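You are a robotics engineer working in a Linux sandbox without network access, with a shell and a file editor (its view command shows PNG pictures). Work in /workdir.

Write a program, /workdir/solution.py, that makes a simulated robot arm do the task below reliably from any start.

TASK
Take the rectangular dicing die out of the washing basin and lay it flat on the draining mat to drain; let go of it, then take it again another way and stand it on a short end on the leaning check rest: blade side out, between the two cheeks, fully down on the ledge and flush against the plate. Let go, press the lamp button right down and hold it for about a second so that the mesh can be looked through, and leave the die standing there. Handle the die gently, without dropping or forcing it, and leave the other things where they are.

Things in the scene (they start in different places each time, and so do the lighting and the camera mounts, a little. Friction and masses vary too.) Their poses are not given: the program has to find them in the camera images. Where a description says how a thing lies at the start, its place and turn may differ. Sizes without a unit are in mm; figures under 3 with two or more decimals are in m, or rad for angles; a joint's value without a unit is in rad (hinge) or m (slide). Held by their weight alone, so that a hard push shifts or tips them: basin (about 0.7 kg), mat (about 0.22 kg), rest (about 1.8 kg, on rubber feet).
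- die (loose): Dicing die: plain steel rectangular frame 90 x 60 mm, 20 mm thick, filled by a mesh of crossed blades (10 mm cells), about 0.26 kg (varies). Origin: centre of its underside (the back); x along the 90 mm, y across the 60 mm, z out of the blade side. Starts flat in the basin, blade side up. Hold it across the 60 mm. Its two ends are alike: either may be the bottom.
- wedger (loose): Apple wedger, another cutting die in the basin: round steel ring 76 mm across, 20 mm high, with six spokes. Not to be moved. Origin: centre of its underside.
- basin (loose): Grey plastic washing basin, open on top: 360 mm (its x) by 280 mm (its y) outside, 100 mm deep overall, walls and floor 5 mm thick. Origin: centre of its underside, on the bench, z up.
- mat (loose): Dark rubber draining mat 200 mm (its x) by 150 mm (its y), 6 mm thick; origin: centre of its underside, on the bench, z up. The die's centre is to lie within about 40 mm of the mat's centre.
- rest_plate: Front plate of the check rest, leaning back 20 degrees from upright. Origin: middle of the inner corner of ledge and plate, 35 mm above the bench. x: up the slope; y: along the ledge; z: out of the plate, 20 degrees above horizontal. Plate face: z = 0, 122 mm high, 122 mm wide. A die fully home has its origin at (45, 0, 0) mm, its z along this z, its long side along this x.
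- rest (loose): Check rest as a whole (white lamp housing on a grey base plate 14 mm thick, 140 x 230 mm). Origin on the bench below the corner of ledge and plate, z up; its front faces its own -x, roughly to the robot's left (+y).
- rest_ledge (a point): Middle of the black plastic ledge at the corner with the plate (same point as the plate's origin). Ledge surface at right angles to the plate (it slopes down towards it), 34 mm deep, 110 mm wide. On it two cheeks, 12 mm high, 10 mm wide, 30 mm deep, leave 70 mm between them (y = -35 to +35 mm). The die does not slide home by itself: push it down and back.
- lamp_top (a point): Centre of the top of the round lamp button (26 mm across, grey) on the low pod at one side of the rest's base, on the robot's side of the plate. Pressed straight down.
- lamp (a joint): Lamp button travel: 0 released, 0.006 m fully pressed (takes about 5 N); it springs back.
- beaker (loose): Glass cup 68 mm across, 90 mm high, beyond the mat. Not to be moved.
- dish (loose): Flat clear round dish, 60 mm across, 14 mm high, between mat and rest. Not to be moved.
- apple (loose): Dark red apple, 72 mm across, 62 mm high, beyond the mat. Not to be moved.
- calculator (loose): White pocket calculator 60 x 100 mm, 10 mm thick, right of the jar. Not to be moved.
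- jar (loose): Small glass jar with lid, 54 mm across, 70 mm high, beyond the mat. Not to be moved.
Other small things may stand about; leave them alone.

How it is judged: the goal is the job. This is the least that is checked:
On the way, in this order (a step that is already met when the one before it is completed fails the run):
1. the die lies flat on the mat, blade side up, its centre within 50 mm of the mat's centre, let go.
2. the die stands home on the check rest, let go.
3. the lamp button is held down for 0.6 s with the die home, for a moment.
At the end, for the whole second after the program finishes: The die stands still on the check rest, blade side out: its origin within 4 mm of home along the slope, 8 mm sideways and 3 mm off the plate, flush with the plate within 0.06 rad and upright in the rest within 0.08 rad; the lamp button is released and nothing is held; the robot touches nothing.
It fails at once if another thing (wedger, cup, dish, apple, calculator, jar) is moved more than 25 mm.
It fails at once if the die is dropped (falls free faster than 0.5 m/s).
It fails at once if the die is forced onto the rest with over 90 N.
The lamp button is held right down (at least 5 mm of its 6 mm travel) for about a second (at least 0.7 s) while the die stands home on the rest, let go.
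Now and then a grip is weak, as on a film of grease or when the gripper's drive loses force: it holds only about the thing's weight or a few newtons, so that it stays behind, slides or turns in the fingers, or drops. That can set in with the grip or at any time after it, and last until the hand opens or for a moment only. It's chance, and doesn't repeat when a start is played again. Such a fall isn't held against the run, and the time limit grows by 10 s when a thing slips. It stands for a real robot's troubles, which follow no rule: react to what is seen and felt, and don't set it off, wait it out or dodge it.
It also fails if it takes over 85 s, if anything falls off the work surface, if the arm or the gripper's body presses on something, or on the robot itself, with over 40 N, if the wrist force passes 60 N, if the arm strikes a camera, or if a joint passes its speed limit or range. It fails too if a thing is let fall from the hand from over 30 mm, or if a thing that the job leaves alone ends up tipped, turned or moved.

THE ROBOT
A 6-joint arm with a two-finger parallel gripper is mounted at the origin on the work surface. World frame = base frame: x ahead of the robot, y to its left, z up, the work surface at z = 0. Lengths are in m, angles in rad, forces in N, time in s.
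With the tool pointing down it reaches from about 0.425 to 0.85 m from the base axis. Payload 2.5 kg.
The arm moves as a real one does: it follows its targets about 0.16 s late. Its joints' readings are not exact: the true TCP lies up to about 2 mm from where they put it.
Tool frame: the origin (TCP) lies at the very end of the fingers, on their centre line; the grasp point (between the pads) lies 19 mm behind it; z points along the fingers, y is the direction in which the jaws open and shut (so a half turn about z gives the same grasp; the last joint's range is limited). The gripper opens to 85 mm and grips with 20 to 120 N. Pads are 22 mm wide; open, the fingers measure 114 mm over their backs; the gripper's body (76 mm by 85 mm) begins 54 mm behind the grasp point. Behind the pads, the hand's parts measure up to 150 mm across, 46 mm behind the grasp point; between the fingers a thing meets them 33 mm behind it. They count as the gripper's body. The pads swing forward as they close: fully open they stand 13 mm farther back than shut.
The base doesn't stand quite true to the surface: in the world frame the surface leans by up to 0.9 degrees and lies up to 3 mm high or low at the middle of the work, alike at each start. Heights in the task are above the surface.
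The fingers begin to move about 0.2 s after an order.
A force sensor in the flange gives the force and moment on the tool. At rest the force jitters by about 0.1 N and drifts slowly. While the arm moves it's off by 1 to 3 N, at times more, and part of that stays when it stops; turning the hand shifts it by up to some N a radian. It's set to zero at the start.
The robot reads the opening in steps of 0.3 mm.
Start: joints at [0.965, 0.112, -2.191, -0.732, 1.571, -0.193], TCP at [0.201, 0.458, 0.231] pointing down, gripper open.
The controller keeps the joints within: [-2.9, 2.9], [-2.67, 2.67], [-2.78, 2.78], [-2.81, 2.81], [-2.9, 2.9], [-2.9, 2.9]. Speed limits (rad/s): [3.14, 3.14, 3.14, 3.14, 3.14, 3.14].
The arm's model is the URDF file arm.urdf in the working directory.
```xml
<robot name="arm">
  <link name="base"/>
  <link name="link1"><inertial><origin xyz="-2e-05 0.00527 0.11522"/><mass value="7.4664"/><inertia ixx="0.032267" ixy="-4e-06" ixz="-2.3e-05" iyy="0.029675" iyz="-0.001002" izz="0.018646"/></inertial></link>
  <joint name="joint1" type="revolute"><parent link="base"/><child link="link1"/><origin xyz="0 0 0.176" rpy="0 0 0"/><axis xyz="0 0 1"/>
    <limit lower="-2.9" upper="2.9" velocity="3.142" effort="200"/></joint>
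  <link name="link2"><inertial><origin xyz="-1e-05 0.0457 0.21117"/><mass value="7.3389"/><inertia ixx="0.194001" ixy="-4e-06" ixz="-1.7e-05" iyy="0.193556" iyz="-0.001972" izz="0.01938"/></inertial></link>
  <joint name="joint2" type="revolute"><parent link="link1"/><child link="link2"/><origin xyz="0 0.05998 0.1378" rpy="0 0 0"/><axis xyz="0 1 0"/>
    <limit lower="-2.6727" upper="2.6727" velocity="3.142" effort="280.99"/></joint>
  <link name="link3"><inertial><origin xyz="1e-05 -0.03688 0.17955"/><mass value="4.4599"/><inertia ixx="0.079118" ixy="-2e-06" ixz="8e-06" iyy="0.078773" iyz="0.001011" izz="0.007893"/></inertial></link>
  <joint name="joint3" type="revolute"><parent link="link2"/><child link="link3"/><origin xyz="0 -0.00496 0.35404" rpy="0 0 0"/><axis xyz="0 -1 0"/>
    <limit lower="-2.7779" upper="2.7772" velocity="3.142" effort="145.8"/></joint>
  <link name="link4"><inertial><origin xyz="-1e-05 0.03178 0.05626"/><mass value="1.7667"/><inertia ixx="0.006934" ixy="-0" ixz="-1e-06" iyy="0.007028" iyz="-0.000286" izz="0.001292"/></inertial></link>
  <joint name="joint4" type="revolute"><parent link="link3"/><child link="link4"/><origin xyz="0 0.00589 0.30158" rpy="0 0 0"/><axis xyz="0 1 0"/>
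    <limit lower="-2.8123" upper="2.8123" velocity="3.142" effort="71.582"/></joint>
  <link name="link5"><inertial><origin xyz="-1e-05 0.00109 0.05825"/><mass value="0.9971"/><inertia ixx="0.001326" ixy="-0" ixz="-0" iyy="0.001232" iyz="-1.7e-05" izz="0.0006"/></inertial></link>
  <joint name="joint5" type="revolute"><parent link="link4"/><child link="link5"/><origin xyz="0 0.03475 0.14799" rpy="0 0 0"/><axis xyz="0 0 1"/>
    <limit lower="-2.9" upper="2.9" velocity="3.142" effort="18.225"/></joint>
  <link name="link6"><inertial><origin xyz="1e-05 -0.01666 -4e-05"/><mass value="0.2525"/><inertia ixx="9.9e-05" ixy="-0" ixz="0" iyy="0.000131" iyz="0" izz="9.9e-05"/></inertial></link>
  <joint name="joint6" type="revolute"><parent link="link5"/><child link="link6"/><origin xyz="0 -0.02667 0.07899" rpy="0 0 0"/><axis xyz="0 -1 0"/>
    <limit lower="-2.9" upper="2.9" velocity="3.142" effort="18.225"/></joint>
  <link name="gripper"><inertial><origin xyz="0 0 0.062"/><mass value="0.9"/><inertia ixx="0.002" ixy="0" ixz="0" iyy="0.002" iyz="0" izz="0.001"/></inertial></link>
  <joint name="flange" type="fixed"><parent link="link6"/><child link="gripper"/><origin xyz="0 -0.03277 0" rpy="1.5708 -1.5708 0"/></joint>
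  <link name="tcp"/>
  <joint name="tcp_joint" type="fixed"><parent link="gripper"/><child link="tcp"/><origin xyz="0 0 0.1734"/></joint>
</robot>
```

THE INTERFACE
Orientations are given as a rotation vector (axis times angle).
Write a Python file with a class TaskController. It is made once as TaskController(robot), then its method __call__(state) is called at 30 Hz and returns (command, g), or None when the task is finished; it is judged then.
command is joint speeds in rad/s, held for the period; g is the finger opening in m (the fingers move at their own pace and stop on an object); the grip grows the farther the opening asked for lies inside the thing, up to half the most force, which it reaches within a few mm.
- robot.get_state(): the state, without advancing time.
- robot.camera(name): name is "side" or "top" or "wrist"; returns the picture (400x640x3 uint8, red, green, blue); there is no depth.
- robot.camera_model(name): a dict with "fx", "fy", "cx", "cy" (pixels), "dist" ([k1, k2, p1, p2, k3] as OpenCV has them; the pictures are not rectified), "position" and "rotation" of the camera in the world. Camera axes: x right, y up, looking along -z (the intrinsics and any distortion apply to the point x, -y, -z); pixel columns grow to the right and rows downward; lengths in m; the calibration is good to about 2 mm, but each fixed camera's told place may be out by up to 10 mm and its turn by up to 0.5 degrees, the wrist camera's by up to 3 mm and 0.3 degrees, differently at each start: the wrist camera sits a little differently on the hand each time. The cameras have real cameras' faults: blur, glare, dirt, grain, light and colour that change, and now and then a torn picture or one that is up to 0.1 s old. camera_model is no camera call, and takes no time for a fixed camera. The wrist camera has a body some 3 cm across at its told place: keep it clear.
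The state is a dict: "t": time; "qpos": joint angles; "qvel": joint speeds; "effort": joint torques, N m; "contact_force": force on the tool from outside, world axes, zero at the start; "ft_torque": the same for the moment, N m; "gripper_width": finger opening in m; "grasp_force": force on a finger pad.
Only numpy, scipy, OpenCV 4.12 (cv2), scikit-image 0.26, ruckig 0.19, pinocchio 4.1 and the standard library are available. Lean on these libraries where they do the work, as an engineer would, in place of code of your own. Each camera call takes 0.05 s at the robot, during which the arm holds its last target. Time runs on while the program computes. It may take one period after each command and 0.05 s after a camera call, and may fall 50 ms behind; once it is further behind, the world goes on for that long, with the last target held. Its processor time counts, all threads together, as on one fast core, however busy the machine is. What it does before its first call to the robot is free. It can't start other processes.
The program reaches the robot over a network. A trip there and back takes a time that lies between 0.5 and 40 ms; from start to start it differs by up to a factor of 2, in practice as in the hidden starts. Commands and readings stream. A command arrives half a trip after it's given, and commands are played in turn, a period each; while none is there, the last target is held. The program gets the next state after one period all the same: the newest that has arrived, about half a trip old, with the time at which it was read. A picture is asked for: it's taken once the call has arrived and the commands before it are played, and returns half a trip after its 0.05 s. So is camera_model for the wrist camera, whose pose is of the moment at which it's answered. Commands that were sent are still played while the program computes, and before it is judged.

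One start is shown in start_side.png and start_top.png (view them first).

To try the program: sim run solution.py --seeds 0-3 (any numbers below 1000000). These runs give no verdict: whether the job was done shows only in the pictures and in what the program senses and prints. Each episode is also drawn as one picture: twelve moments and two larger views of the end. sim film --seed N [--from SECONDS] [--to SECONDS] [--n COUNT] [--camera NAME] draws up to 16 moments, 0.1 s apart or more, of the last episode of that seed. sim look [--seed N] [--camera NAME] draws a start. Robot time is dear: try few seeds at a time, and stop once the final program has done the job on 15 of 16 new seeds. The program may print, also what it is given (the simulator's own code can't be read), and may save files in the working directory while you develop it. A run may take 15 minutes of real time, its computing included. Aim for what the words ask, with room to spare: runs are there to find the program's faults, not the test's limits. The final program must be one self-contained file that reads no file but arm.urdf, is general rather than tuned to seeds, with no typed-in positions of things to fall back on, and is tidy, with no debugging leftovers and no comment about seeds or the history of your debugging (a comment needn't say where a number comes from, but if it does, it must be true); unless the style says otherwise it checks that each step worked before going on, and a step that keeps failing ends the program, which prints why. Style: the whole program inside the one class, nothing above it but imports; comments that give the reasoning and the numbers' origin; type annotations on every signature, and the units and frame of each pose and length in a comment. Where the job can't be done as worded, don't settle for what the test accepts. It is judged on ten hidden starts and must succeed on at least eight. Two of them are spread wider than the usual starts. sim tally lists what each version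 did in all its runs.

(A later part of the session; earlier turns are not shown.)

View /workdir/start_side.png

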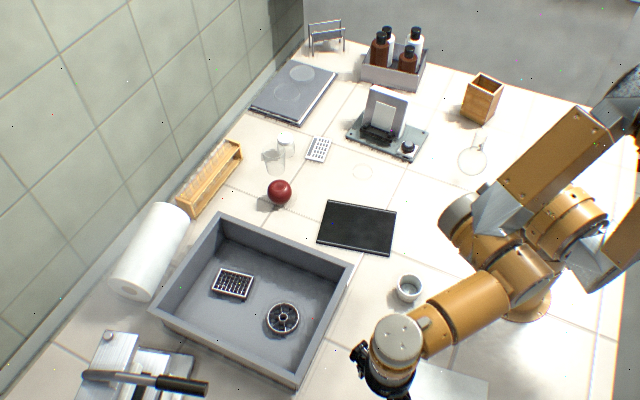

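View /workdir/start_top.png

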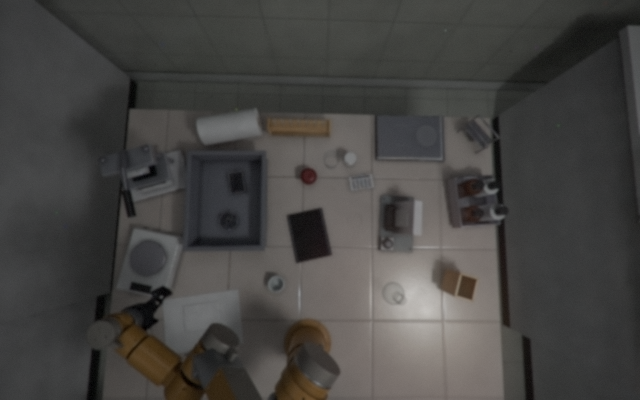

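```bash
cd /workdir; cp solution.py v1.py; cat > solution.py <<'E'
from collections import deque
from operator import itemgetter
from typing import Any, Generator, NamedTuple, Optional, Sequence

import cv2
import numpy as np
import pinocchio as pin
from scipy.ndimage import gaussian_filter1d
from scipy.optimize import least_squares
from scipy.spatial.transform import Rotation


class TaskController:
    """Drains the dicing die on the mat, stands it on the check rest and presses the lamp.

    The fixed cameras give rough places, the wrist camera exact ones, and the force sensor
    ends every contact. Each round of `job` starts by looking at the die and acts on where
    it is, so a slip just costs another round.

    Units: m, rad, N, s, unless a comment says mm or px. A pose is a 4 x 4 matrix, in the
    world frame unless a comment names another. The frames:
      hand   origin at the TCP, z from the fingertips to the wrist, x to the camera's side,
             y along the jaws' travel. All angles zero means pointing straight down.
      die    as in the task; of its two like ends, +x is the one on the camera's side.
      basin, mat, rest, plate   as in the task.
    """

    Steps = Generator[np.ndarray, None, Any]  # an action: yields joint speeds, one set a period

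    class Fault(Exception):
        """A step that did not work."""

    class View(NamedTuple):
        grey: np.ndarray  # undistorted log brightness, so that contrast is free of exposure
        lens: np.ndarray  # 3 x 3 camera matrix, px
        pose: np.ndarray  # camera (OpenCV's axes) in the world
        free: np.ndarray  # 1 where the hand does not hide the scene

    PERIOD = 1 / 30
    FLIP = np.diag([1.0, -1.0, -1.0, 1.0])  # half turn about x: tool to hand, told camera to OpenCV
    UP = np.array([0.0, 0.0, 1.0])  # world
    OPEN = 0.085  # m between the pads
    GRIP = 0.045  # m; well inside the die's 60 mm, for the full grip
    FIRM = 45.0  # N on a pad; a sound grip reads 65 to 70
    # From lying to standing the die turns by 70 degrees. The second grip shares that out: the
    # hand leans 40 one way on the mat and 30 the other way at the rest, so the wrist stays high.
    SLOPE = np.radians(70)
    LEAN = np.radians(40)
    FRONT = np.pi / 2  # world yaw of the robot's left, where the rest roughly faces
    CLEAR = 0.17  # m, world z of the TCP on the way: over the basin (0.10) and the rest (0.15)
    SEEN = 0.25  # least score of a `fit`; a die scores over 0.5 where it is, under 0 where it isn't
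    MOST_FAULTS = 5

    def __init__(self, robot: Any) -> None:
        cv2.setNumThreads(1)
        self.robot = robot
        self.model = pin.buildModelFromUrdf("arm.urdf")
        self.data = self.model.createData()
        self.tcp = self.model.getFrameId("tcp")
        self.limits = np.array([2.9, 2.67, 2.78, 2.81, 2.9, 2.9]) - 0.03  # the controller's, less a margin

        self.plate = self.pose((0, 0, 0.035), pitch=-self.SLOPE)  # plate in the rest's frame
        self.home = self.plate @ self.pose((0.045, 0, 0), np.pi)  # die in the rest's frame, +x end down
        self.basin_marks = self.rectangle(180, 140, 100, 30)
        self.mat_marks = self.rectangle(100, 75, 6, 12)
        self.rest_marks = self.model_rest()
        self.die_marks, self.die_template = self.model_die()

        self.state: dict = {}
        self.forces: deque = deque(maxlen=6)  # the latest wrist forces, world axes
        self.joints = np.zeros(6)  # the arm's target
        self.opening = self.OPEN
        self.basin = self.mat = self.rest = np.eye(4)  # in the world, once `survey` has run
        self.die: Optional[np.ndarray] = None  # in the world, where it was last known to be
        self.held: Optional[np.ndarray] = None  # die in the hand's frame, while it is gripped
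        self.steps = self.job()

    def __call__(self, state: dict) -> Optional[tuple[np.ndarray, float]]:
        self.state = state
        self.forces.append(np.array(state["contact_force"]))
        try:
            return next(self.steps), self.opening
        except StopIteration:
            return None
        except self.Fault as fault:
            self.say(f"giving up: {fault}")
            return None

    def say(self, text: str) -> None:
        print(f"[{self.state['t']:4.1f} s] {text}")

    # ------------------------------------------------------------------ the job

    def job(self) -> Steps:
        self.joints = np.array(self.state["qpos"])
        self.survey()
        rest_known = drained = pressed = False
        faults = 0
        # Four rounds when all goes well: to the mat, to the rest, the lamp, a last look.
        for _ in range(4 + 2 * self.MOST_FAULTS):
            try:
                if self.held is not None:  # left in the hand by a fault
                    yield from self.lay_on_mat()
                if not rest_known:
                    yield from self.measure_rest()
                    rest_known = True
                die = yield from self.find_die()
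                if not drained and self.on_mat(die):
                    self.say("the die lies on the mat")
                    drained = True
                if drained and self.at_home(die):
                    if pressed:
                        self.say("done")
                        return
                    yield from self.press_lamp()
                    pressed = True
                    continue
                pressed = False
                lean = self.lean_for(die)
                yield from self.pick(die, lean)
                yield from self.stand_on_rest() if drained and lean else self.lay_on_mat()
            except self.Fault as fault:
                faults += 1
                if faults > self.MOST_FAULTS:
                    raise
                self.say(f"{fault}; trying again")
                # A knock within 0.12 m of the rest may have shifted it.
                rest_known &= bool(self.apart(self.hand(), self.rest) > 0.12)
                yield from self.back_off()
        raise self.Fault("the die does not stay where it is put")

    def survey(self) -> None:
        """Places basin, mat and rest to about 20 mm, with the fixed cameras."""
        centre, half = np.array([0.55, 0.0]), (0.25, 0.6)  # world x, y: the bench within reach
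        turns = np.radians(np.arange(-45, 46, 5))
        for _ in range(3):
            views = [self.picture("top"), self.picture("side")]
            self.basin, a = self.search(views, self.basin_marks, centre, half, 0.006, turns)
            self.mat, b = self.search(views, self.mat_marks, centre, half, 0.005, turns)
            self.rest, c = self.search(views, self.rest_marks[::2], centre, half, 0.004, turns - self.FRONT)
            if min(a, b, c) > 0.4:
                return
        raise self.Fault("the fixed cameras do not show basin, mat and rest")

    def measure_rest(self) -> Steps:
        """Finds the rest from well above, then measures it from where the seated die is checked.

        There the hand is turned as it is when it seats the die, so the errors of the camera's
        mount and of the joints' readings are alike for die and rest, and cancel.
        """
        yield from self.travel(self.rest @ self.pose((-0.075, -0.015, self.CLEAR), np.pi, 0.25))
        self.rest = self.match_rest((yield from self.look()), 0.05)
        yield from self.travel(self.standoff(self.rest @ self.home))
        self.rest = self.match_rest((yield from self.look()), 0.012)

    def find_die(self) -> Steps:
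        """Returns the die's pose in the world, with the hand at its standoff."""
        places = [self.basin, self.mat, self.rest]
        if self.die is not None:
            # Let go or lost over the ledge, it is most likely on the rest.
            home = self.rest @ self.home
            guess = home if self.apart(self.die, home) < 0.05 else self.die
            if guess is home or guess[2, 3] < 0.025:
                die = yield from self.sight(guess)
                if die is not None:
                    return die
            places.insert(0, self.die)
        # From straight above first; a die that leans on something shows its mesh only from aside.
        for index, lean in ((0, -0.2), (0, 0.4), (0, -0.75), (1, -0.2), (2, -0.2), (-1, -0.2)):
            spot = np.r_[places[index][:2, 3], 0.02]  # world, at the height of a lying die's mesh
            yield from self.travel(self.pose(spot, self.FRONT, lean) @ self.pose((0, 0, 0.22)))
            guess = self.hunt_die((yield from self.look()), spot)
            die = None if guess is None else (yield from self.sight(guess))
            if die is not None:
                return die
        raise self.Fault("the die is not to be seen")

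    def sight(self, guess: np.ndarray) -> Steps:
        """Measures the die from close by. `guess` and the result (None if unseen): die in the world."""
        for _ in range(2):
            yield from self.travel(self.standoff(guess))
            view = yield from self.look()
            if self.apart(guess, self.rest @ self.home) < 0.03:
                # The die hides some of the rest's edges, so this fit counts only if the rest has moved.
                rest = self.match_rest(view, 0.012)
                if self.apart(rest, self.rest) > 0.003:
                    self.rest = rest
            guesses = [guess @ self.pose(yaw=a, pitch=b) for a in (0, -0.1, 0.1) for b in (0, -0.2, 0.2)]
            die, score = self.match_die(view, guesses, (0.025, 0.025), (0.01, 0.01, 0.01, 0.05, 0.04, 0.02))
            if score < self.SEEN:
                return None
            self.die = die = self.facing(die)
            # Look again if this calls for a different grip.
            if np.linalg.norm(self.standoff(die) - self.standoff(guess)) < 0.35:
                break
            guess = die
        return die

    def on_mat(self, die: np.ndarray) -> bool:
        """Whether the die (in the world) lies flat, within the task's 40 mm of the mat's centre."""
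        return bool(self.apart(die, self.mat) < 0.04 and die[2, 2] > np.cos(0.1))

    def at_home(self, die: np.ndarray) -> bool:
        """Whether the die (in the world) is home, to tighter limits than the task's."""
        down, aside, out, turn, tilt, _ = self.unpose(np.linalg.solve(self.rest @ self.home, die))
        if np.linalg.norm([down, aside, out]) > 0.03:
            return False
        self.say(f"die from home: {-down * 1000:.1f} mm up, {aside * 1000:.1f} aside, {out * 1000:.1f} out, "
                 f"turned {turn:.3f}, tilted {tilt:.3f}")
        # A free die leans with its top on the plate, so tilt (over its 45 mm half length) and
        # distance tell of the same gap; their mean is the steadier.
        gap = (out - 0.045 * tilt) / 2
        return bool(abs(down) < 0.003 and abs(aside) < 0.0065 and gap < 0.002 and abs(turn) < 0.05 and abs(tilt) < 0.08)

    def facing(self, die: np.ndarray) -> np.ndarray:
        """The same die (in the world), its +x end chosen: the lower, or else the one joint 6 reaches."""
        x, y, _, yaw, pitch, _ = self.unpose(die)
        # 0.8 rad left of the arm's bearing: the last joint then stays within -2.6 to 0.7 rad.
        wrong = pitch < 0 if abs(pitch) > 0.4 else np.cos(yaw - np.arctan2(y, x) - 0.8) < 0
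        return die @ self.pose(yaw=np.pi) if wrong else die

    def lean_for(self, die: np.ndarray) -> float:
        """How the hand leans on the die (in the world): aslant if it stands, or lies ready on the mat."""
        yaw, pitch = self.unpose(die)[3:5]
        return self.LEAN if pitch > 0.5 or (self.on_mat(die) and abs(yaw - self.FRONT) < 0.4) else 0.0

    def grasp(self, lean: float) -> np.ndarray:
        """The hand in the die's frame, leaning towards the die's -x end.

        The lower corner of the 22 mm wide pads stays 4 mm above the die's back, and the part of
        them that grips lies over its centre. At 60 mm the tips stand 5.5 mm short of the TCP.
        """
        tips = (0.006 * np.sin(lean), 0, 0.004 + 0.011 * np.sin(lean))
        return self.pose(tips, pitch=-lean) @ self.pose((0, 0, -0.0055))

    def standoff(self, die: np.ndarray) -> np.ndarray:
        """The hand drawn back from its grip on the die (both in the world), with the die in full view."""
        lean = self.lean_for(die)
        return die @ self.grasp(lean) @ self.pose((0, 0, 0.09 if lean else 0.12))

    def pick(self, die: np.ndarray, lean: float) -> Steps:
        """Grips the die (in the world), lifts it 12 mm and checks that it came along."""
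        grip = die @ self.grasp(lean)
        yield from self.move([grip @ self.pose((0, 0, 0.035)), grip], pace=0.8, guard=10.0)
        yield from self.settle()
        yield from self.fingers(self.GRIP)
        if self.state["grasp_force"] < self.FIRM or abs(self.state["gripper_width"] - 0.06) > 0.005:
            raise self.Fault("no firm grip across the die")
        self.held = np.linalg.solve(self.hand(), die)
        yield from self.move([self.pose(0.012 * self.UP) @ grip], pace=0.7)
        if not self.check_held((yield from self.look())):
            # Follow the die down as far as it has not slid, so that it does not fall.
            self.die, self.held = self.hand() @ self.held, None
            rise = np.clip(self.die[2, 3] - die[2, 3] - 0.001, 0, 0.012)
            yield from self.move([self.pose(-rise * self.UP) @ self.hand()], pace=0.4, guard=8.0)
            raise self.Fault("the die slipped on being lifted")

    def check_held(self, view: View) -> bool:
        """Measures where the die is in the hand; returns whether it has stayed put in a firm grip."""
        before = self.hand() @ self.held
        # The pads leave it free only to slide along them and to turn about the jaws' axis.
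        pivot = self.pose((0, 0, 0.012))  # die's frame: middle of the gripped patch
        guesses = [before @ self.pose((0, 0, -sunk)) @ pivot @ self.pose(pitch=turn) @ np.linalg.inv(pivot)
                   for sunk in (0, 0.008) for turn in sorted(np.arange(-0.9, 1, 0.15), key=abs)]
        die, score = self.match_die(view, guesses, (0.03, 0.003), (0.01, 0.005, 0.01, 0.01, 0.05, 0.01))
        change = self.unpose(np.linalg.solve(before, die))
        stayed = np.linalg.norm(change[[0, 2]]) < 0.004 and abs(change[4]) < 0.07
        # Against the bright plate the mesh is faint: a small change seen there is mostly noise.
        if score > (0.75 if stayed else self.SEEN):
            self.held = np.linalg.solve(self.hand(), die)
        return bool(stayed and score > self.SEEN and self.state["grasp_force"] > self.FIRM)

    def lay_on_mat(self) -> Steps:
        """Lays the die in the middle of the mat, one end towards the rest, ready for the second grip."""
        def over(height: float) -> np.ndarray:
            """The hand in the world, with the die `height` above the 6 mm mat."""
            return self.pose(self.mat[:3, 3] + (0.006 + height) * self.UP, self.FRONT) @ np.linalg.inv(self.held)

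        yield from self.move([self.raised(self.hand(), 0.13), over(0.12)], pace=0.75)  # over the basin's rim
        view = yield from self.look()
        if not self.check_held(view):
            self.say("the die has shifted in the fingers")
        yaws = self.unpose(self.mat)[3] + np.radians(np.arange(-8, 9, 2))
        mat, _ = self.search([view], self.mat_marks, self.mat[:2, 3], (0.04, 0.04), 0.002, yaws)
        mat, score = self.fit(view, mat, self.mat_marks, (0.01, 0.01, 0.003, 0.05, 0.001, 0.001), (6, 3, 2))
        if score > 0:  # the die hides up to a third of the outline; the rough place will do otherwise
            self.mat = mat
        yield from self.move([over(0.01)], pace=0.75, guard=10.0)
        if (yield from self.touch(-self.UP, 0.006, 0.025, 3.5)) is None:
            raise self.Fault("the mat was not felt")
        yield from self.release()

    def stand_on_rest(self) -> Steps:
        """Lowers the die between the cheeks onto the ledge, then slides it back to the plate."""
        def off(up: float, out: float) -> np.ndarray:
            """The hand in the world, with the die this far from home along the plate's x and z."""
            # Its top leans out a little: the foot then meets the plate first, and the top follows by itself.
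            return self.rest @ self.home @ self.pose((-up, 0, out), pitch=0.015) @ np.linalg.inv(self.held)

        # The die's foot passes 10 mm or more above the 12 mm cheeks.
        yield from self.move([self.raised(self.hand(), 0.08), off(0.032, 0.04), off(0.022, 0.01)], pace=0.75)
        if not self.check_held((yield from self.look())):
            self.say("the die has shifted in the fingers")
            # Seat it all the same, unless the fingertips or the hand's body would meet the rest first.
            x, _, z, _, pitch, _ = self.unpose(np.linalg.solve(self.grasp(self.LEAN), np.linalg.inv(self.held)))
            if np.hypot(x, z) > 0.015 or abs(pitch) > 0.25:
                raise self.Fault("the die sits too badly in the fingers")
        yield from self.move([off(0.02, 0.005), off(0.005, 0.005)], pace=0.6, guard=6.0)
        slope, _, normal = (self.rest @ self.plate)[:3, :3].T  # the plate's axes in the world
        # About 10 N from the front shifts the rest, so each push is light, and the ledge is
        # unloaded before the second, lest its friction add to it.
        ledge = yield from self.touch(-slope, 0.004, 0.012, 3.5, ease=True)
        plate = yield from self.touch(-normal, 0.003, 0.011, 3.0)
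        if ledge is None or plate is None:
            self.check_held((yield from self.look()))
            if np.linalg.norm((self.hand() @ self.held - self.rest @ self.home)[:3, 3]) > 0.01:
                raise self.Fault("ledge and plate were not felt")
        yield from self.release()

    def release(self) -> Steps:
        """Lets go of the die where it is and draws the hand back along the fingers."""
        self.die, self.held = self.hand() @ self.held, None
        yield from self.back_off()

    def back_off(self) -> Steps:
        """Frees the hand and draws it back; a die still gripped comes along."""
        if self.held is None:
            yield from self.fingers(self.OPEN)
        hand = self.forward(self.joints)
        if hand[2, 3] < 0.14:  # world z; anything higher is clear already
            try:
                yield from self.move([hand @ self.pose((0, 0, 0.09))], pace=0.8, guard=np.inf)
            except self.Fault as fault:
                self.say(str(fault))
                yield from self.fingers(self.OPEN)

    def press_lamp(self) -> Steps:
        """Presses the button with the shut fingers, to its stop, for a second."""
        def over(height: float) -> np.ndarray:
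            """The hand in the world, `height` over the button, its narrow side to the housing."""
            # The button's top in the rest's frame, measured in wrist pictures and by touch.
            return self.rest @ self.pose((-0.022, -0.106, 0.0475 + height), np.pi / 2)

        self.opening = 0.0
        yield from self.move([over(0.12), over(0.008)])
        # The spring takes about 5 N, so 8 N is the stop. Its 6 mm give tells it from a rigid part.
        give = yield from self.touch(-self.UP, 0.006, 0.022, 8.0, hold=0.9)
        if give is None or give < 0.0035:
            raise self.Fault("the lamp button did not go down")
        self.say(f"lamp held down, {give * 1000:.1f} mm of travel felt")
        yield from self.move([over(0.12)])
        self.opening = self.OPEN

    # ------------------------------------------------------------------ poses

    @staticmethod
    def pose(xyz: Sequence[float] = (0, 0, 0), yaw: float = 0.0, pitch: float = 0.0, roll: float = 0.0) -> np.ndarray:
        out = np.eye(4)
        out[:3, :3] = pin.rpy.rpyToMatrix(float(roll), float(pitch), float(yaw))
        out[:3, 3] = xyz
        return out

    @staticmethod
    def unpose(pose: np.ndarray) -> np.ndarray:
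        """x, y, z, yaw, pitch and roll, in the pose's own parent frame."""
        return np.r_[pose[:3, 3], pin.rpy.matrixToRpy(pose[:3, :3].copy())[::-1]]

    @staticmethod
    def apart(a: np.ndarray, b: np.ndarray) -> float:
        """Horizontal distance of two poses in the world."""
        return float(np.linalg.norm(a[:2, 3] - b[:2, 3]))

    def raised(self, pose: np.ndarray, height: float) -> np.ndarray:
        """A pose in the world, lifted to at least this world z."""
        return self.pose(max(0.0, height - pose[2, 3]) * self.UP) @ pose

    def forward(self, joints: np.ndarray) -> np.ndarray:
        """The hand in the world at these joint angles."""
        pin.framesForwardKinematics(self.model, self.data, joints)
        return self.data.oMf[self.tcp].homogeneous @ self.FLIP

    def hand(self) -> np.ndarray:
        """The hand in the world, as the joints read now."""
        return self.forward(np.array(self.state["qpos"]))

    def inverse(self, hand: np.ndarray) -> np.ndarray:
        """Joint angles near the present ones for a hand pose in the world (damped Newton steps)."""
        joints = self.joints.copy()
        for _ in range(20):
            now = self.forward(joints)
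            error = np.r_[hand[:3, 3] - now[:3, 3], pin.log3(hand[:3, :3] @ now[:3, :3].T)]
            if np.abs(error).max() < 1e-6:
                break
            jac = pin.computeFrameJacobian(self.model, self.data, joints, self.tcp, pin.LOCAL_WORLD_ALIGNED)
            joints += np.linalg.solve(jac.T @ jac + 1e-5 * np.eye(6), jac.T @ error)
        if np.abs(error).max() > 1e-3 or (np.abs(joints) > self.limits).any():
            raise self.Fault("a pose is out of the arm's reach")
        return joints

    # ------------------------------------------------------------------ motion

    def step(self, joints: np.ndarray) -> Steps:
        """One period towards these joint angles, watching the grip."""
        speeds = (joints - self.joints) / self.PERIOD
        speeds /= max(1.0, np.abs(speeds).max() / 2.5)  # rad/s, under the limit of 3.14
        self.joints = self.joints + speeds * self.PERIOD
        yield speeds
        if self.held is not None and self.state["gripper_width"] < 0.053:  # the pads have closed past its 60 mm
            self.die, self.held = self.hand() @ self.held, None
            raise self.Fault("the die slipped out of the fingers")

    def wait(self, seconds: float) -> Steps:
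        for _ in range(round(seconds / self.PERIOD)):
            yield from self.step(self.joints)

    def settle(self) -> Steps:
        """Waits out the arm's lag of 0.16 s and its swing."""
        yield from self.wait(0.3)
        for _ in range(15):
            if np.abs(self.state["qvel"]).max() < 0.015:  # rad/s, just above the readings' noise
                break
            yield from self.wait(self.PERIOD)

    def fingers(self, opening: float) -> Steps:
        """Opens or shuts the fingers: they start after 0.2 s and cover the 25 mm in another 0.25 s."""
        self.opening = opening
        yield from self.wait(0.6)
        for _ in range(20):
            if abs(self.state["gripper_width"] - opening) < 0.002 or self.state["grasp_force"] > self.FIRM:
                break
            yield from self.wait(self.PERIOD)

    def travel(self, goal: np.ndarray) -> Steps:
        """Takes the empty hand to a pose in the world, over the top of things unless it is near."""
        start = self.forward(self.joints)
        if self.apart(start, goal) < 0.1:
            yield from self.move([goal])
            return
        path = [self.raised(start, self.CLEAR), self.raised(goal, self.CLEAR), goal]
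        # A long straight line would cut in close to the base: bend it out to 0.5 m from its axis.
        middle = self.unpose(path[0]) / 2 + self.unpose(path[1]) / 2
        radius = np.linalg.norm(middle[:2])
        if self.apart(start, goal) > 0.5 and radius < 0.45:
            middle[:2] *= 0.5 / radius
            path.insert(1, self.pose(middle[:3], *middle[3:]))
        yield from self.move(path)

    def move(self, path: Sequence[np.ndarray], pace: float = 1.0, guard: float = 25.0) -> Steps:
        """Moves the hand through poses in the world, along straight minimum-jerk legs.

        Legs overlap in time, which rounds the corners. A force change over `guard` is a fault;
        the default lies above what turning the hand does to the reading.
        """
        points = np.array([self.unpose(pose) for pose in (self.forward(self.joints), *path)])
        legs = np.diff(points, axis=0)
        legs = legs[np.abs(legs).max(axis=1) > 1e-4]
        if not len(legs):
            return
        length, turn = np.linalg.norm(legs[:, :3], axis=1), np.linalg.norm(legs[:, 3:], axis=1)
        # Such a leg peaks at 1.875 d / T and 5.77 d / T^2; allow 0.6 m/s, 1.8 m/s^2, 2 rad/s, 6 rad/s^2.
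        lasts = np.max([1.875 * length / 0.6, np.sqrt(5.77 * length / 1.8),
                        1.875 * turn / 2.0, np.sqrt(5.77 * turn / 6.0)], axis=0).clip(0.2) / pace
        starts = np.r_[0, np.cumsum(lasts[:-1] - 0.3 * np.minimum(lasts[:-1], lasts[1:]))]
        zero = np.mean(self.forces, axis=0)
        for t in np.arange(self.PERIOD, starts[-1] + lasts[-1] + self.PERIOD, self.PERIOD):
            u = np.clip((t - starts) / lasts, 0, 1)
            at = points[0] + (u**3 * (10 - 15 * u + 6 * u**2)) @ legs
            yield from self.step(self.inverse(self.pose(at[:3], *at[3:])))
            if np.linalg.norm(self.forces[-1] - zero) > guard:
                for _ in range(4):  # the target runs ahead of the arm: take that lead back
                    yield from self.step(np.array(self.state["qpos"]))
                raise self.Fault("the hand met something")

    def touch(self, direction: np.ndarray, speed: float, reach: float, force: float,
              hold: float = 0.0, ease: bool = False) -> Steps:
        """Creeps along a world direction until `force` opposes it, for at most `reach`.

        Then keeps up that force for `hold` seconds and, with `ease`, backs off until it is gone.
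        Returns how far the hand went under load, or None if it met nothing. The arm is stiff
        (about 20 N/mm) and late, hence speeds of a few mm/s.
        """
        def load() -> float:
            return float((zero - np.mean(list(self.forces)[-2:], axis=0)) @ direction)

        def reached() -> float:
            return float((self.hand() - start)[:3, 3] @ direction)

        def go(distance: float) -> "TaskController.Steps":
            yield from self.step(self.inverse(self.pose(distance * direction) @ start))

        yield from self.settle()
        yield from self.wait(0.1)
        zero = np.mean(self.forces, axis=0)  # the reading shifts with every move, so zero it here
        start, stride = self.forward(self.joints), speed * self.PERIOD
        gone = free = 0.0
        while load() < force:
            if gone > reach:
                return None
            if load() < 1.2:  # N, about twice the noise
                free = reached()
            gone += stride
            yield from go(gone)
        gone = reached()  # take back the target's lead
        give = gone - free
        for _ in range(max(6, round(hold / self.PERIOD))):
            if hold and load() < force:
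                gone += stride / 2
            yield from go(gone)
        for _ in range(15 * ease):
            if load() < force:
                break
            gone -= stride
            yield from go(gone)
        return give

    # ------------------------------------------------------------------ models
    # A model is an array of marks in the thing's frame, a row each: a point on an edge (m),
    # the edge's direction, and the direction of its brighter side (zero for a thin bright line).
    # The methods here take their lengths in mm.

    @staticmethod
    def line(a: Sequence[float], b: Sequence[float], bright: Sequence[float], spacing: float = 4.0) -> np.ndarray:
        along = np.subtract(b, a)
        length = np.linalg.norm(along)
        count = max(2, round(length / spacing))
        points = np.linspace(a, b, 2 * count + 1)[1::2] / 1000
        return np.c_[points, np.tile(along / length, (count, 1)), np.tile(bright, (count, 1))]

    @staticmethod
    def arc(centre: Sequence[float], radius: float, degrees: Sequence[float]) -> np.ndarray:
        """Part of the outline of a dark, level disc."""
        angles = np.radians(degrees)
        out = np.c_[np.cos(angles), np.sin(angles), 0 * angles]
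        return np.c_[(centre + radius * out) / 1000, np.cross((0, 0, 1), out), out]

    def rectangle(self, x: float, y: float, z: float, spacing: float) -> np.ndarray:
        """The outline of a dark, level rectangle of half sizes x and y, at height z."""
        return np.vstack([self.line((-x, k * y, z), (x, k * y, z), (0, k, 0), spacing) for k in (-1, 1)]
                         + [self.line((k * x, -y, z), (k * x, y, z), (k, 0, 0), spacing) for k in (-1, 1)])

    @staticmethod
    def carry(pose: np.ndarray, marks: np.ndarray) -> np.ndarray:
        """Marks taken from a pose's frame to its parent frame."""
        out = (marks.reshape(-1, 3) @ pose[:3, :3].T).reshape(-1, 9)
        out[:, :3] += pose[:3, 3]
        return out

    def model_rest(self) -> np.ndarray:
        """The rest's edges that show from the front; sizes the task omits were measured in wrist pictures."""
        line, arc = self.line, self.arc
        on_plate = [  # plate's frame
            line((88.7, -30, 0), (88.7, 30, 0), (-1, 0, 0)),  # white window, top
            line((3.7, -24, 0), (3.7, 24, 0), (1, 0, 0)),  # white window, bottom
            line((-12.3, -52, 33.5), (-12.3, 52, 33.5), (0, 0, 1))]  # ledge, lower front edge
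        for k in (-1, 1):
            on_plate += [line((18, k * 33.2, 0), (82, k * 33.2, 0), (0, -k, 0)),  # window's sides
                         line((0, k * 55, 12), (0, k * 55, 32), (0, k, 0))]  # ledge's ends
        on_base = [  # rest's frame
            line((-52.4, -112, 0), (-52.4, 72, 0), (-1, 0, 0), 8),  # base, front
            line((25, -135, 12), (75, -135, 12), (0, -1, 0), 8),  # base, sides
            line((-45, 95, 12), (19, 95, 12), (0, 1, 0), 8),
            line((-45.8, -124, 12), (-45.8, -84, 12), (1, 0, 0)),  # white pod, front
            arc((-21.3, -106, 24), 20.7, range(110, 251, 14)),  # collar of the button
            arc((-40.8, 80.5, 14), 4, range(0, 360, 45)),  # screw heads
            arc((75.2, -120.5, 14), 4, range(0, 360, 45))]
        return np.vstack([self.carry(self.plate, np.vstack(on_plate)), *on_base])

    def model_die(self) -> tuple[np.ndarray, np.ndarray]:
        """The blades' bright edges, as marks and as a picture of 1 mm a pixel.

        The wrist pictures show 8 x 5 cells within a frame 4 mm wide.
        """
        xs, ys = np.linspace(-41, 41, 9), np.linspace(-26, 26, 6)
        blades = [self.line((x, y + 2, 20), (x, y + 8.4, 20), (0, 0, 0)) for x in xs[1:-1] for y in ys[:-1]]
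        blades += [self.line((x + 2, y, 20), (x + 8.25, y, 20), (0, 0, 0)) for x in xs[:-1] for y in ys[1:-1]]
        x, y = np.meshgrid(np.arange(-44, 45), np.arange(-29, 30))
        gap = np.minimum(np.abs(x[..., None] - xs).min(axis=2), np.abs(y[..., None] - ys).min(axis=2))
        template = np.where((np.abs(x) > 41) | (np.abs(y) > 26), 1.0, np.clip(1.3 - gap, 0, 1))
        return np.vstack(blades), self.detail(template.astype(np.float32))

    # ------------------------------------------------------------------ vision

    def picture(self, name: str) -> View:
        image = self.robot.camera(name)
        told = self.robot.camera_model(name)
        lens = np.array([[told["fx"], 0, told["cx"]], [0, told["fy"], told["cy"]], [0, 0, 1]])
        grey = cv2.undistort(cv2.cvtColor(image, cv2.COLOR_RGB2GRAY), lens, np.array(told["dist"]))
        pose = self.pose(told["position"])
        pose[:3, :3] = Rotation.from_rotvec(told["rotation"]).as_matrix()
        # The 12 grey levels added keep the logarithm from blowing up the grain in the dark.
        return self.View(np.log(grey.astype(np.float32) + 12), lens, pose @ self.FLIP, np.ones_like(grey))

    def look(self) -> Steps:
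        """Returns a wrist picture taken at rest, with the hand masked out."""
        yield from self.settle()
        yield from self.wait(0.1)  # a picture may be that old
        view = self.picture("wrist")
        yield from self.wait(self.PERIOD)
        self.joints = np.array(self.state["qpos"])  # at rest, the arm's target is what the joints read
        view.free[378:] = 0  # px: the rows where the gripper's body may show
        half = self.state["gripper_width"] / 2
        for side in (-1, 1):
            # A hull round each finger, hand's frame: half width, distance outside the pad, height.
            hull = ((0.012, 0, 0.003), (0.012, 0.012, 0.003), (0.02, 0.04, 0.06), (0.02, 0, 0.08))
            corners = np.array([(k * x, side * (half + y), z) for k in (-1, 1) for x, y, z in hull])
            cv2.fillConvexPoly(view.free, cv2.convexHull(np.int32(self.project(view, self.hand(), corners))), 0)
        return view

    @staticmethod
    def project(view: View, pose: np.ndarray, points: np.ndarray) -> np.ndarray:
        """Pixels of points that are given in the frame of `pose` (in the world)."""
        matrix = view.lens @ np.linalg.solve(view.pose, pose)[:3]
        rays = points @ matrix[:, :3].T + matrix[:, 3]
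        return rays[:, :2] / rays[:, 2:]

    @staticmethod
    def rectify(view: View, plane: np.ndarray, half: np.ndarray, cell: float) -> np.ndarray:
        """The x-y plane of a pose in the world seen square on: `half` pixels each way, `cell` m a pixel."""
        grid = np.array([[cell, 0, -half[0] * cell], [0, cell, -half[1] * cell], [0, 0, 1]])
        warp = view.lens @ np.linalg.solve(view.pose, plane)[:3, [0, 1, 3]] @ grid
        return cv2.warpPerspective(view.grey, warp, tuple(2 * half + 1), borderMode=cv2.BORDER_REPLICATE,
                                   flags=cv2.INTER_LINEAR | cv2.WARP_INVERSE_MAP)

    @staticmethod
    def detail(image: np.ndarray) -> np.ndarray:
        """Keeps what is finer than a cell of the mesh, in a picture of 1 mm a pixel."""
        return cv2.GaussianBlur(image, (0, 0), 0.9) - cv2.blur(image, (11, 11))

    def search(self, views: Sequence[View], marks: np.ndarray, centre: np.ndarray, half: Sequence[float],
               cell: float, yaws: np.ndarray) -> tuple[np.ndarray, float]:
        """Tries a model at every place (world x, y: `centre` +- `half`, by `cell`) and yaw on the bench.

        Returns the best pose in the world and its score, up to 1: how well the pictures'
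        gradients point as the marks say. Later views only back up the first, within 25 mm,
        since the cameras' told places disagree by about that much.
        """
        size = np.round(np.divide(half, cell)).astype(int)
        pad = int(np.linalg.norm(marks[:, :2], axis=1).max() / cell) + 2
        levels = np.round(marks[:, 2] / (2 * cell)).astype(int)  # marks of like height share a plan view
        scores = np.zeros((len(views), len(yaws), *(2 * size[::-1] + 1)), np.float32)
        for view, score in zip(views, scores):
            slopes = {}
            for level in set(levels):
                plan = self.rectify(view, self.pose((*centre, 2 * cell * level)), size + pad, cell)
                plan = cv2.GaussianBlur(plan, (0, 0), 1.0)
                dx, dy = cv2.Sobel(plan, -1, 1, 0, scale=1 / 8), cv2.Sobel(plan, -1, 0, 1, scale=1 / 8)
                norm = cv2.magnitude(dx, dy) + 0.03  # all edges over 3 % a pixel count nearly alike
                slopes[level] = dx / norm, dy / norm
            for yaw, sheet in zip(yaws, score):
                turned = self.carry(self.pose(yaw=yaw), marks)
                normals = turned[:, [4, 3]] * (1, -1)
                normals /= np.linalg.norm(normals, axis=1, keepdims=True)
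                normals[(normals * turned[:, 6:8]).sum(axis=1) < 0] *= -1
                shifts = np.round(turned[:, :2] / cell).astype(int) + pad
                for (i, j), (a, b), level in zip(shifts, normals.tolist(), levels):
                    window = np.s_[j:j + sheet.shape[0], i:i + sheet.shape[1]]
                    sheet += a * slopes[level][0][window] + b * slopes[level][1][window]
        spread = np.ones((2 * round(0.025 / cell) + 1,) * 2, np.uint8)
        total = scores[0] + sum(cv2.dilate(score.max(axis=0), spread) for score in scores[1:])
        k, j, i = np.unravel_index(total.argmax(), total.shape)
        return self.pose((*(centre + cell * ((i, j) - size)), 0), yaws[k]), total.max() / len(marks) / len(views)

    def measure(self, view: View, pose: np.ndarray, marks: np.ndarray,
                reach: int) -> tuple[np.ndarray, np.ndarray, np.ndarray, np.ndarray]:
        """Seeks each mark of a model at `pose` (in the world) within `reach` px across its edge.

        Returns the pixels found, the edges' normals, weights from 0 to 1, and which marks are in view.
        """
        pixels = self.project(view, pose, marks[:, :3])
        along, bright = (self.project(view, pose, marks[:, :3] + 0.001 * direction) - pixels
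                         for direction in (marks[:, 3:6], marks[:, 6:]))
        along /= np.linalg.norm(along, axis=1, keepdims=True)
        normals = along[:, ::-1] * (1, -1)
        normals[(normals * bright).sum(axis=1) < 0] *= -1
        offsets = np.arange(-reach - 3, reach + 3.1, 0.5)  # px; six spare samples at each end for the filters
        probes = pixels[:, None] + offsets[:, None] * normals[:, None]
        visible = cv2.remap(view.free, np.float32(probes), None, cv2.INTER_NEAREST).all(axis=1)
        strips = [cv2.remap(view.grey, np.float32(probes + k * along[:, None]), None, cv2.INTER_LINEAR)
                  for k in (-1, 0, 1)]
        profile = gaussian_filter1d(np.mean(strips, axis=0), 1.3)
        edge = np.roll(profile, -2, axis=1) - np.roll(profile, 2, axis=1)
        ridge = profile - np.maximum(np.roll(profile, -5, axis=1), np.roll(profile, 5, axis=1))
        is_edge = marks[:, 6:].any(axis=1, keepdims=True)
        response = np.where(is_edge, edge, -np.gradient(edge, axis=1))
        best = 6 + np.argmax((response * (1 - 0.5 * (offsets / (reach + 1)) ** 2))[:, 6:-6], axis=1)
        rows = np.arange(len(marks))
        before, peak, after = (response[rows, best + k] for k in (-1, 0, 1))
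        vertex = np.clip((before - after) / np.minimum(before - 2 * peak + after, -1e-6), -2, 2) / 4  # px
        weights = np.clip(np.where(is_edge, edge, ridge)[rows, best] / 0.08, 0, 1)  # full from 8 % contrast
        return pixels + (offsets[best] + vertex)[:, None] * normals, normals, weights * visible, visible

    def fit(self, view: View, guess: np.ndarray, marks: np.ndarray, slack: Sequence[float],
            reaches: Sequence[int]) -> tuple[np.ndarray, float]:
        """Refines a model's pose in the world on the picture's edges, once for each of `reaches` (px).

        `slack` is how far the guess may be out in x, y, z, yaw, pitch and roll of its own frame.
        The score is the share of marks found, less half the share in view but missing.
        """
        def posed(x: np.ndarray) -> np.ndarray:
            change = x * slack
            return guess @ self.pose(change[:3], *change[3:])

        def misses(x: np.ndarray) -> np.ndarray:
            return ((self.project(view, posed(x), marks[:, :3]) - pixels) * normals).sum(axis=1)

        def residuals(x: np.ndarray) -> np.ndarray:
            return np.r_[weights * misses(x), 0.5 * x]

        best = np.zeros(6)
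        for reach in reaches:
            pixels, normals, weights, visible = self.measure(view, posed(best), marks, reach)
            best = least_squares(residuals, best, loss="soft_l1", f_scale=reach / 6, max_nfev=15, ftol=1e-3).x
        found = (np.abs(misses(best)) < 1) & (weights > 0.3)
        return posed(best), float(np.mean(found - 0.5 * (visible & ~found)))

    def match_rest(self, view: View, radius: float) -> np.ndarray:
        """The rest in the world, sought within `radius` of where it is thought to be."""
        yaws = self.unpose(self.rest)[3] + radius * np.linspace(-5, 5, 15)  # 0.05 rad for each 10 mm
        rest, _ = self.search([view], self.rest_marks[::2], self.rest[:2, 3], (radius, radius), 0.002, yaws)
        rest, score = self.fit(view, rest, self.rest_marks, (0.01, 0.01, 0.005, 0.05, 0.01, 0.01), (8, 4, 2, 2))
        if score < 0.1:  # low, as the die may hide the window
            raise self.Fault("the rest is not to be seen")
        return rest

    def match_die(self, view: View, guesses: Sequence[np.ndarray], radius: Sequence[float],
                  slack: Sequence[float]) -> tuple[np.ndarray, float]:
        """The die in the world and its `fit` score, sought within `radius` (die's x, y) of each guess."""
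        span = np.round(np.multiply(radius, 1000)).astype(int)  # mm
        peaks = []
        for guess in guesses:
            face = self.rectify(view, guess @ self.pose((0, 0, 0.02)), span + (44, 29), 0.001)
            likeness = cv2.matchTemplate(self.detail(face), self.die_template, cv2.TM_CCOEFF_NORMED)
            for _ in range(2):  # the second best as well: the blades' back edges can outshine the front ones
                _, peak, _, at = cv2.minMaxLoc(likeness)
                cv2.circle(likeness, at, 3, -1.0, -1)
                peaks.append((peak, guess @ self.pose((*((at - span) / 1000), 0))))
        peaks.sort(key=itemgetter(0), reverse=True)
        starts = [guesses[0]] + [die for _, die in peaks[:6]]
        best = max((self.fit(view, die, self.die_marks, slack, (3, 2, 2)) for die in starts), key=itemgetter(1))
        # The mesh repeats, so the fit may be a cell out: move on while more of its blades are found.
        cells = [(0.01025, 0, 0), (-0.01025, 0, 0)] + [(0, 0.0104, 0), (0, -0.0104, 0)] * (radius[1] > 0.005)
        for _ in range(3):
            other = max((self.fit(view, best[0] @ self.pose(cell), self.die_marks, slack, (2,)) for cell in cells),
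                        key=itemgetter(1))
            if other[1] <= best[1]:
                break
            best = other
        return best

    def hunt_die(self, view: View, spot: np.ndarray) -> Optional[np.ndarray]:
        """The die in the world, sought within 0.15 m of a world point; None if it is not there."""
        slack = (0.01, 0.01, 0.02, 0.1, 0.1, 0.1)
        yaws = np.radians(np.arange(0, 180, 5))
        flat = [self.pose((*spot[:2], 0.005), yaw) for yaw in yaws]  # the basin's floor; bench and mat differ little
        best = self.match_die(view, flat, (0.15, 0.15), slack)
        if best[1] < 0.6:
            # Not lying flat: try it tilted every way, where the picture has fine lines in two directions.
            texture = cv2.cornerMinEigenVal(view.grey, 31) * cv2.erode(view.free, np.ones((31, 31), np.uint8))
            tilts = [(pitch, 0.0) for pitch in (0.0, 0.35, -0.35, 0.7, -0.7, 1.0, -1.0, 1.25, -1.25)]
            for _ in range(2):
                pixel = cv2.minMaxLoc(cv2.blur(texture, (41, 41)))[3]
                cv2.circle(texture, pixel, 70, 0.0, -1)
                ray = view.pose[:3, :3] @ np.linalg.solve(view.lens, (*pixel, 1))
                guesses = []
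                for pitch, roll in tilts + [(0.0, 0.4), (0.0, -0.4)]:
                    # World z of the mesh's middle, for a die with its low edge 10 mm above the bench.
                    height = 0.01 + 0.02 * np.cos(pitch) + 0.045 * abs(np.sin(pitch)) + 0.03 * abs(np.sin(roll))
                    middle = view.pose[:3, 3] + ray * (height - view.pose[2, 3]) / ray[2]
                    faces = [self.pose(middle, yaw, pitch, roll) for yaw in yaws]
                    guesses += [face @ self.pose((0, 0, -0.02)) for face in faces
                                if face[:3, 2] @ ray < -0.4 * np.linalg.norm(ray)]  # those that face the camera
                best = max(best, self.match_die(view, guesses, (0.03, 0.025), slack), key=itemgetter(1))
        return self.facing(best[0]) if best[1] > self.SEEN else None
E
cat >> dev.py <<'E'
    def match_die(s,v,g,r,sl):
        o=super().match_die(v,g,r,sl); s.say(f"   die {s.unpose(o[0]).round(4)} {o[1]:.2f} n={len(g)}"); return o
    def match_rest(s,v,r):
        fit=s.fit; sc=[]
        def f(*a): o=fit(*a); sc.append(o[1]); return o
        s.fit=f
        try: o=super().match_rest(v,r)
        finally: del s.fit
        s.say(f"   rest {s.unpose(o).round(4)} {sc[0]:.2f}"); return o
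    def touch(s,*a,**k):
        o=yield from super().touch(*a,**k)
        e='' if s.held is None else s.unpose(np.linalg.solve(s.rest@s.home if a[0][2]>-1 else s.mat,s.hand()@s.held)).round(4)
        s.say(f"   touch {o} {e}"); return o
E
python3 - <<'E'
from off import *
for p in sorted(glob.glob('d/start*')):
    o=pickle.load(open(p,'rb')); V=[view(dict(n=n,im=o[n][1],m=o[n][0],st=o['st'])) for n in ('top','side')]
    ce,h=np.array([.55,0]),(.25,.6); t=np.radians(np.arange(-45,46,5))
    print([(c.unpose(T)[[0,1,3]].round(2).tolist(),round(float(s),2)) for T,s in (c.search(V,c.basin_marks,ce,h,.006,t),c.search(V,c.mat_marks,ce,h,.005,t),c.search(V,c.rest_marks[::2],ce,h,.004,t-np.pi/2))])
E
sim run dev.py --seeds 4-7
```

```text
[([0.48, 0.31, 0.0], 0.67), ([0.44, 0.01, 0.09], 0.85), ([0.49, -0.42, -2.01], 0.69)]
[([0.52, 0.33, 0.09], 0.7), ([0.5, -0.01, -0.09], 0.9), ([0.48, -0.42, -1.57], 0.75)]
[([0.54, 0.28, -0.26], 0.63), ([0.58, -0.08, -0.09], 0.87), ([0.49, -0.3, -1.66], 0.75)]
[([0.56, 0.23, -0.17], 0.72), ([0.5, -0.04, 0.17], 0.84), ([0.54, -0.33, -1.57], 0.7)]
[([0.54, 0.26, 0.0], 0.63), ([0.55, -0.07, -0.09], 0.9), ([0.48, -0.34, -2.01], 0.71)]
[([0.52, 0.25, -0.26], 0.73), ([0.5, -0.08, -0.09], 0.89), ([0.47, -0.34, -1.75], 0.73)]
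[([0.48, 0.3, 0.0], 0.72), ([0.59, -0.08, -0.17], 0.9), ([0.43, -0.32, -1.57], 0.73)]
[([0.56, 0.25, 0.0], 0.65), ([0.5, 0.0, -0.09], 0.71), ([0.47, -0.4, -1.83], 0.74)]
[([0.48, 0.31, 0.0], 0.63), ([0.54, -0.06, 0.09], 0.9), ([0.48, -0.37, -1.83], 0.71)]
[([0.5, 0.27, 0.0], 0.67), ([0.48, -0.03, 0.0], 0.89), ([0.49, -0.34, -1.4], 0.59)]
[([0.54, 0.26, -0.09], 0.66), ([0.46, -0.06, -0.09], 0.9), ([0.58, -0.34, -1.83], 0.74)]
[([0.43, 0.24, -0.09], 0.6), ([0.45, -0.07, -0.09], 0.85), ([0.5, -0.32, -1.4], 0.65)]
[([0.54, 0.29, -0.09], 0.71), ([0.49, -0.08, -0.17], 0.89), ([0.51, -0.38, -1.83], 0.75)]
[([0.53, 0.31, -0.09], 0.72), ([0.52, -0.06, -0.09], 0.9), ([0.59, -0.31, -1.57], 0.63)]
seed 4: ran (43.64 s, 1.59 s of it while the program computed)
  peaks (forces smoothed over 0.04 s; joint_speed as a share of its limit): {'wrist_N': 19.3, 'joint_speed': 0.54}
  printed:
    [ 3.2 s]    rest [ 0.5483 -0.3404 -0.0005 -1.5329 -0.005  -0.0056] 0.53
    [ 4.4 s]    rest [ 0.5471 -0.3398  0.0003 -1.5322  0.0022 -0.0084] 0.42
    [ 6.6 s]    die [ 0.6618  0.2152  0.0006  2.554  -0.0042  0.0016] 1.00 n=36
    [ 8.7 s]    die [ 0.662   0.2144 -0.0008  2.5543  0.0023  0.005 ] 1.00 n=9
    [11.5 s]    die [0.662  0.2147 0.0074 2.553  0.0229 0.0141] 0.59 n=26
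    [14.1 s]    die [ 0.4971 -0.0449  0.1276  1.5767  0.0047 -0.0049] 0.82 n=26
    [17.2 s]    touch 0.00020695706991397111 [-0.     -0.0003  0.0078  1.4062  0.0007 -0.001 ]
    [19.9 s]    die [ 0.4991 -0.048   0.0017  1.5674  0.0049 -0.0035] 1.00 n=9
    [19.9 s] the die lies on the mat
    [22.8 s]    die [ 0.4998 -0.0472  0.0144  1.5699  0.0243 -0.0074] 0.80 n=26
    [25.6 s]    die [ 0.5492 -0.3532  0.1024  1.6162  1.2157 -0.0205] 0.52 n=26
    [29.0 s]    touch -1.0478206453273277e-05 [ 0.0005 -0.0001  0.0049 -0.0002  0.0145  0.0004]
    [31.2 s]    touch 3.128335820566999e-05 [-0.0006 -0.0002  0.0008 -0.0002  0.0142 -0.0006]
    [33.2 s]    rest [ 0.5474 -0.3412 -0.0001 -1.5098 -0.0652  0.0024] 0.41
    [33.2 s]    die [ 0.5479 -0.3564  0.0764  1.6311  1.2214  0.0286] 0.92 n=9
    [33.2 s] die from home: -0.7 mm up, 0.5 aside, -1.4 out, turned -0.000, tilted 0.002
    [39.0 s]    touch 0.005313396255375302 
    [39.0 s] lamp held down, 5.3 mm of travel felt
    [42.1 s]    rest [ 0.5475 -0.3406 -0.0006 -1.5263 -0.0513  0.0017] 0.41
    [42.1 s]    die [ 0.5476 -0.3566  0.0766  1.6334  1.2329  0.0402] 0.94 n=9
    [42.1 s] die from home: -0.5 mm up, 0.8 aside, -1.5 out, turned 0.000, tilted 0.013
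    [42.1 s] done
    d/r_1799218858.31.pkl
seed 5: ran (43.09 s, 1.51 s of it while the program computed)
  peaks (forces smoothed over 0.04 s; joint_speed as a share of its limit): {'wrist_N': 20.14, 'joint_speed': 0.51}
  printed:
    [ 3.0 s]    rest [ 0.4938 -0.298  -0.0002 -1.629  -0.0082 -0.0046] 0.89
    [ 4.2 s]    rest [ 0.4931 -0.2985 -0.0005 -1.629  -0.0106 -0.0055] 0.73
    [ 6.5 s]    die [0.4523 0.2761 0.0007 2.3015 0.0048 0.002 ] 0.97 n=36
    [ 8.1 s]    die [0.4502 0.2769 0.0005 2.3042 0.0084 0.0074] 0.94 n=9
    [10.9 s]    die [0.4507 0.2778 0.0122 2.3055 0.0067 0.0041] 0.85 n=26
    [13.7 s]    die [ 0.5798 -0.0796  0.126   1.5675 -0.0012  0.0058] 0.87 n=26
    [17.0 s]    touch 0.0001286476454765706 [ 0.0007 -0.0007  0.0075  1.5936 -0.0024 -0.0024]
    [19.8 s]    die [ 0.5808 -0.0897  0.0034  1.5725  0.0082  0.0001] 1.00 n=9
    [19.8 s] the die lies on the mat
    [22.5 s]    die [ 0.5822 -0.0886  0.0158  1.5704  0.0299  0.0032] 0.87 n=26
    [25.4 s]    die [ 0.4933 -0.3109  0.1017  1.5172  1.2307 -0.0001] 0.28 n=26
    [28.7 s]    touch 4.7329962427147994e-05 [-0.0007 -0.0001  0.0051 -0.0002  0.0143  0.0003]
    [30.8 s]    touch 0.0001275135940503199 [-0.0018 -0.0001  0.0011 -0.0001  0.0145 -0.0003]
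    [32.9 s]    rest [ 0.4932 -0.2982  0.0001 -1.627  -0.0078 -0.0034] 0.75
    [32.9 s]    die [ 0.4925 -0.3145  0.076   1.5294  1.2103  0.0257] 0.45 n=9
    [32.9 s] die from home: -0.4 mm up, 0.0 aside, -1.7 out, turned 0.001, tilted -0.022
    [38.5 s]    touch 0.006073473421240316 
    [38.5 s] lamp held down, 6.1 mm of travel felt
    [41.6 s]    rest [ 0.4929 -0.2983 -0.0002 -1.6267 -0.0104 -0.0018] 0.75
    [41.6 s]    die [ 0.4922 -0.3159  0.074   1.5268  1.1955  0.0219] 0.46 n=9
    [41.6 s] die from home: -1.8 mm up, 0.3 aside, -3.7 out, turned 0.000, tilted -0.037
    [41.6 s] done
    d/r_1799218856.96.pkl
seed 6: ran (44.8 s, 1.43 s of it while the program computed)
  peaks (forces smoothed over 0.04 s; joint_speed as a share of its limit): {'wrist_N': 19.05, 'joint_speed': 0.55}
  printed:
    [ 3.2 s]    rest [ 0.4271 -0.3215  0.004  -1.5828 -0.006  -0.0056] 0.87
    [ 4.3 s]    rest [ 0.4262 -0.3205  0.0047 -1.5842 -0.0018 -0.0088] 0.85
    [ 6.8 s]    die [ 0.4208  0.3064  0.0022  2.9386 -0.0227  0.0081] 1.00 n=36
    [ 8.8 s]    die [0.4213 0.3095 0.0039 2.9404 0.0142 0.0061] 0.99 n=9
    [11.6 s]    die [ 0.4205  0.311   0.0163  2.9423 -0.0014  0.0081] 0.84 n=26
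    [14.6 s]    die [ 0.585  -0.0747  0.1265  1.5736  0.0073 -0.0008] 0.68 n=26
    [17.8 s]    touch 0.00023796440723694579 [ 0.001  -0.0005  0.0079  1.7644  0.0016 -0.0027]
    [20.6 s]    die [ 0.5857 -0.0789  0.0043  1.5725  0.008  -0.0011] 1.00 n=9
    [20.6 s] the die lies on the mat
    [23.3 s]    die [ 0.5871 -0.0775  0.0167  1.5735  0.0121 -0.0021] 0.85 n=26
    [26.2 s]    die [ 0.4278 -0.3328  0.1077  1.5726  1.2538 -0.0064] 0.62 n=26
    [29.6 s]    touch 6.219771018819986e-06 [ 0.0001 -0.      0.0049 -0.      0.0154  0.0007]
    [31.8 s]    touch 0.00019048826583855077 [-0.0006 -0.0001  0.001   0.0002  0.014  -0.0006]
    [33.8 s]    rest [ 0.4257 -0.3213  0.0038 -1.5814 -0.0078 -0.0015] 0.50
    [33.8 s]    die [ 0.426  -0.3362  0.0817  1.5858  1.2285  0.0359] 1.00 n=9
    [33.8 s] die from home: -0.2 mm up, 0.6 aside, -0.5 out, turned 0.001, tilted 0.005
    [40.3 s]    touch 0.006085417809405358 
    [40.3 s] lamp held down, 6.1 mm of travel felt
    [43.3 s]    rest [ 0.4259 -0.3209  0.0043 -1.5811 -0.011  -0.003 ] 0.54
    [43.3 s]    die [ 0.4258 -0.3359  0.0816  1.5889  1.23    0.0411] 0.96 n=9
    [43.3 s] die from home: -0.4 mm up, 0.9 aside, -0.3 out, turned 0.002, tilted 0.007
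    [43.3 s] done
    d/r_1799218861.07.pkl
seed 7: ran (45.79 s, 1.52 s of it while the program computed)
  peaks (forces smoothed over 0.04 s; joint_speed as a share of its limit): {'wrist_N': 18.9, 'joint_speed': 0.69}
  printed:
    [ 3.3 s]    rest [ 0.4784 -0.3702  0.0034 -1.8319 -0.0186 -0.0115] 0.85
    [ 4.5 s]    rest [ 0.4778 -0.3693  0.0035 -1.8296 -0.0144 -0.0107] 0.91
    [ 7.1 s]    die [ 0.5646  0.2983  0.0022  0.429  -0.0042 -0.0222] 1.00 n=36
    [ 9.1 s]    die [ 0.5628  0.2984  0.002   0.4314  0.0142 -0.0084] 1.00 n=9
    [11.9 s]    die [ 0.5628  0.2984  0.0136  0.4304  0.0048 -0.008 ] 0.87 n=26
    [14.7 s]    die [ 0.5353 -0.0601  0.1267  1.5704  0.0055  0.001 ] 0.87 n=26
    [17.8 s]    touch 0.00014429708951316234 [ 0.0003 -0.0003  0.0081  1.4621  0.0005 -0.0017]
    [20.6 s]    die [ 0.5344 -0.0591  0.0036  1.5708  0.011  -0.0022] 1.00 n=9
    [20.6 s] the die lies on the mat
    [23.4 s]    die [ 0.5343 -0.058   0.0161  1.5717  0.0158  0.0056] 0.85 n=26
    [26.4 s]    die [ 0.4769 -0.3778  0.094   1.3398  1.1331  0.0246] 0.50 n=26
    [26.4 s] the die has shifted in the fingers
    [30.7 s]    touch None [0.0065 0.0002 0.0047 0.0002 0.0149 0.0004]
    [31.9 s]    touch 0.00022289129412325496 [ 0.0076 -0.0003  0.0042 -0.0003  0.0141 -0.0012]
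    [32.5 s]    die [ 0.4768 -0.3772  0.0749  1.3481  1.2374  0.0311] 0.43 n=26
    [34.9 s]    rest [ 0.4778 -0.3699  0.003  -1.8294 -0.015  -0.0105] 0.87
    [34.9 s]    die [ 0.4748 -0.3848  0.0801  1.3255  1.2271  0.0145] 0.87 n=9
    [34.9 s] die from home: -0.4 mm up, -0.3 aside, -1.7 out, turned -0.005, tilted -0.009
    [41.3 s]    touch 0.00610786685886433 
    [41.3 s] lamp held down, 6.1 mm of travel felt
    [44.3 s]    rest [ 0.4775 -0.3697  0.0029 -1.8294 -0.0146 -0.0107] 0.90
    [44.3 s]    die [ 0.4745 -0.3848  0.0799  1.3218  1.2288  0.012 ] 0.78 n=9
    [44.3 s] die from home: -0.5 mm up, -0.0 aside, -1.8 out, turned -0.007, tilted -0.007
    [44.3 s] done
    d/r_1799218863.40.pkl
seed 4 drawn, picture: /workdir/pics/film_24_4.png
seed 5 drawn, picture: /workdir/pics/film_24_5.png
seed 6 drawn, picture: /workdir/pics/film_24_6.png
seed 7 drawn, picture: /workdir/pics/film_24_7.png
4 run
```

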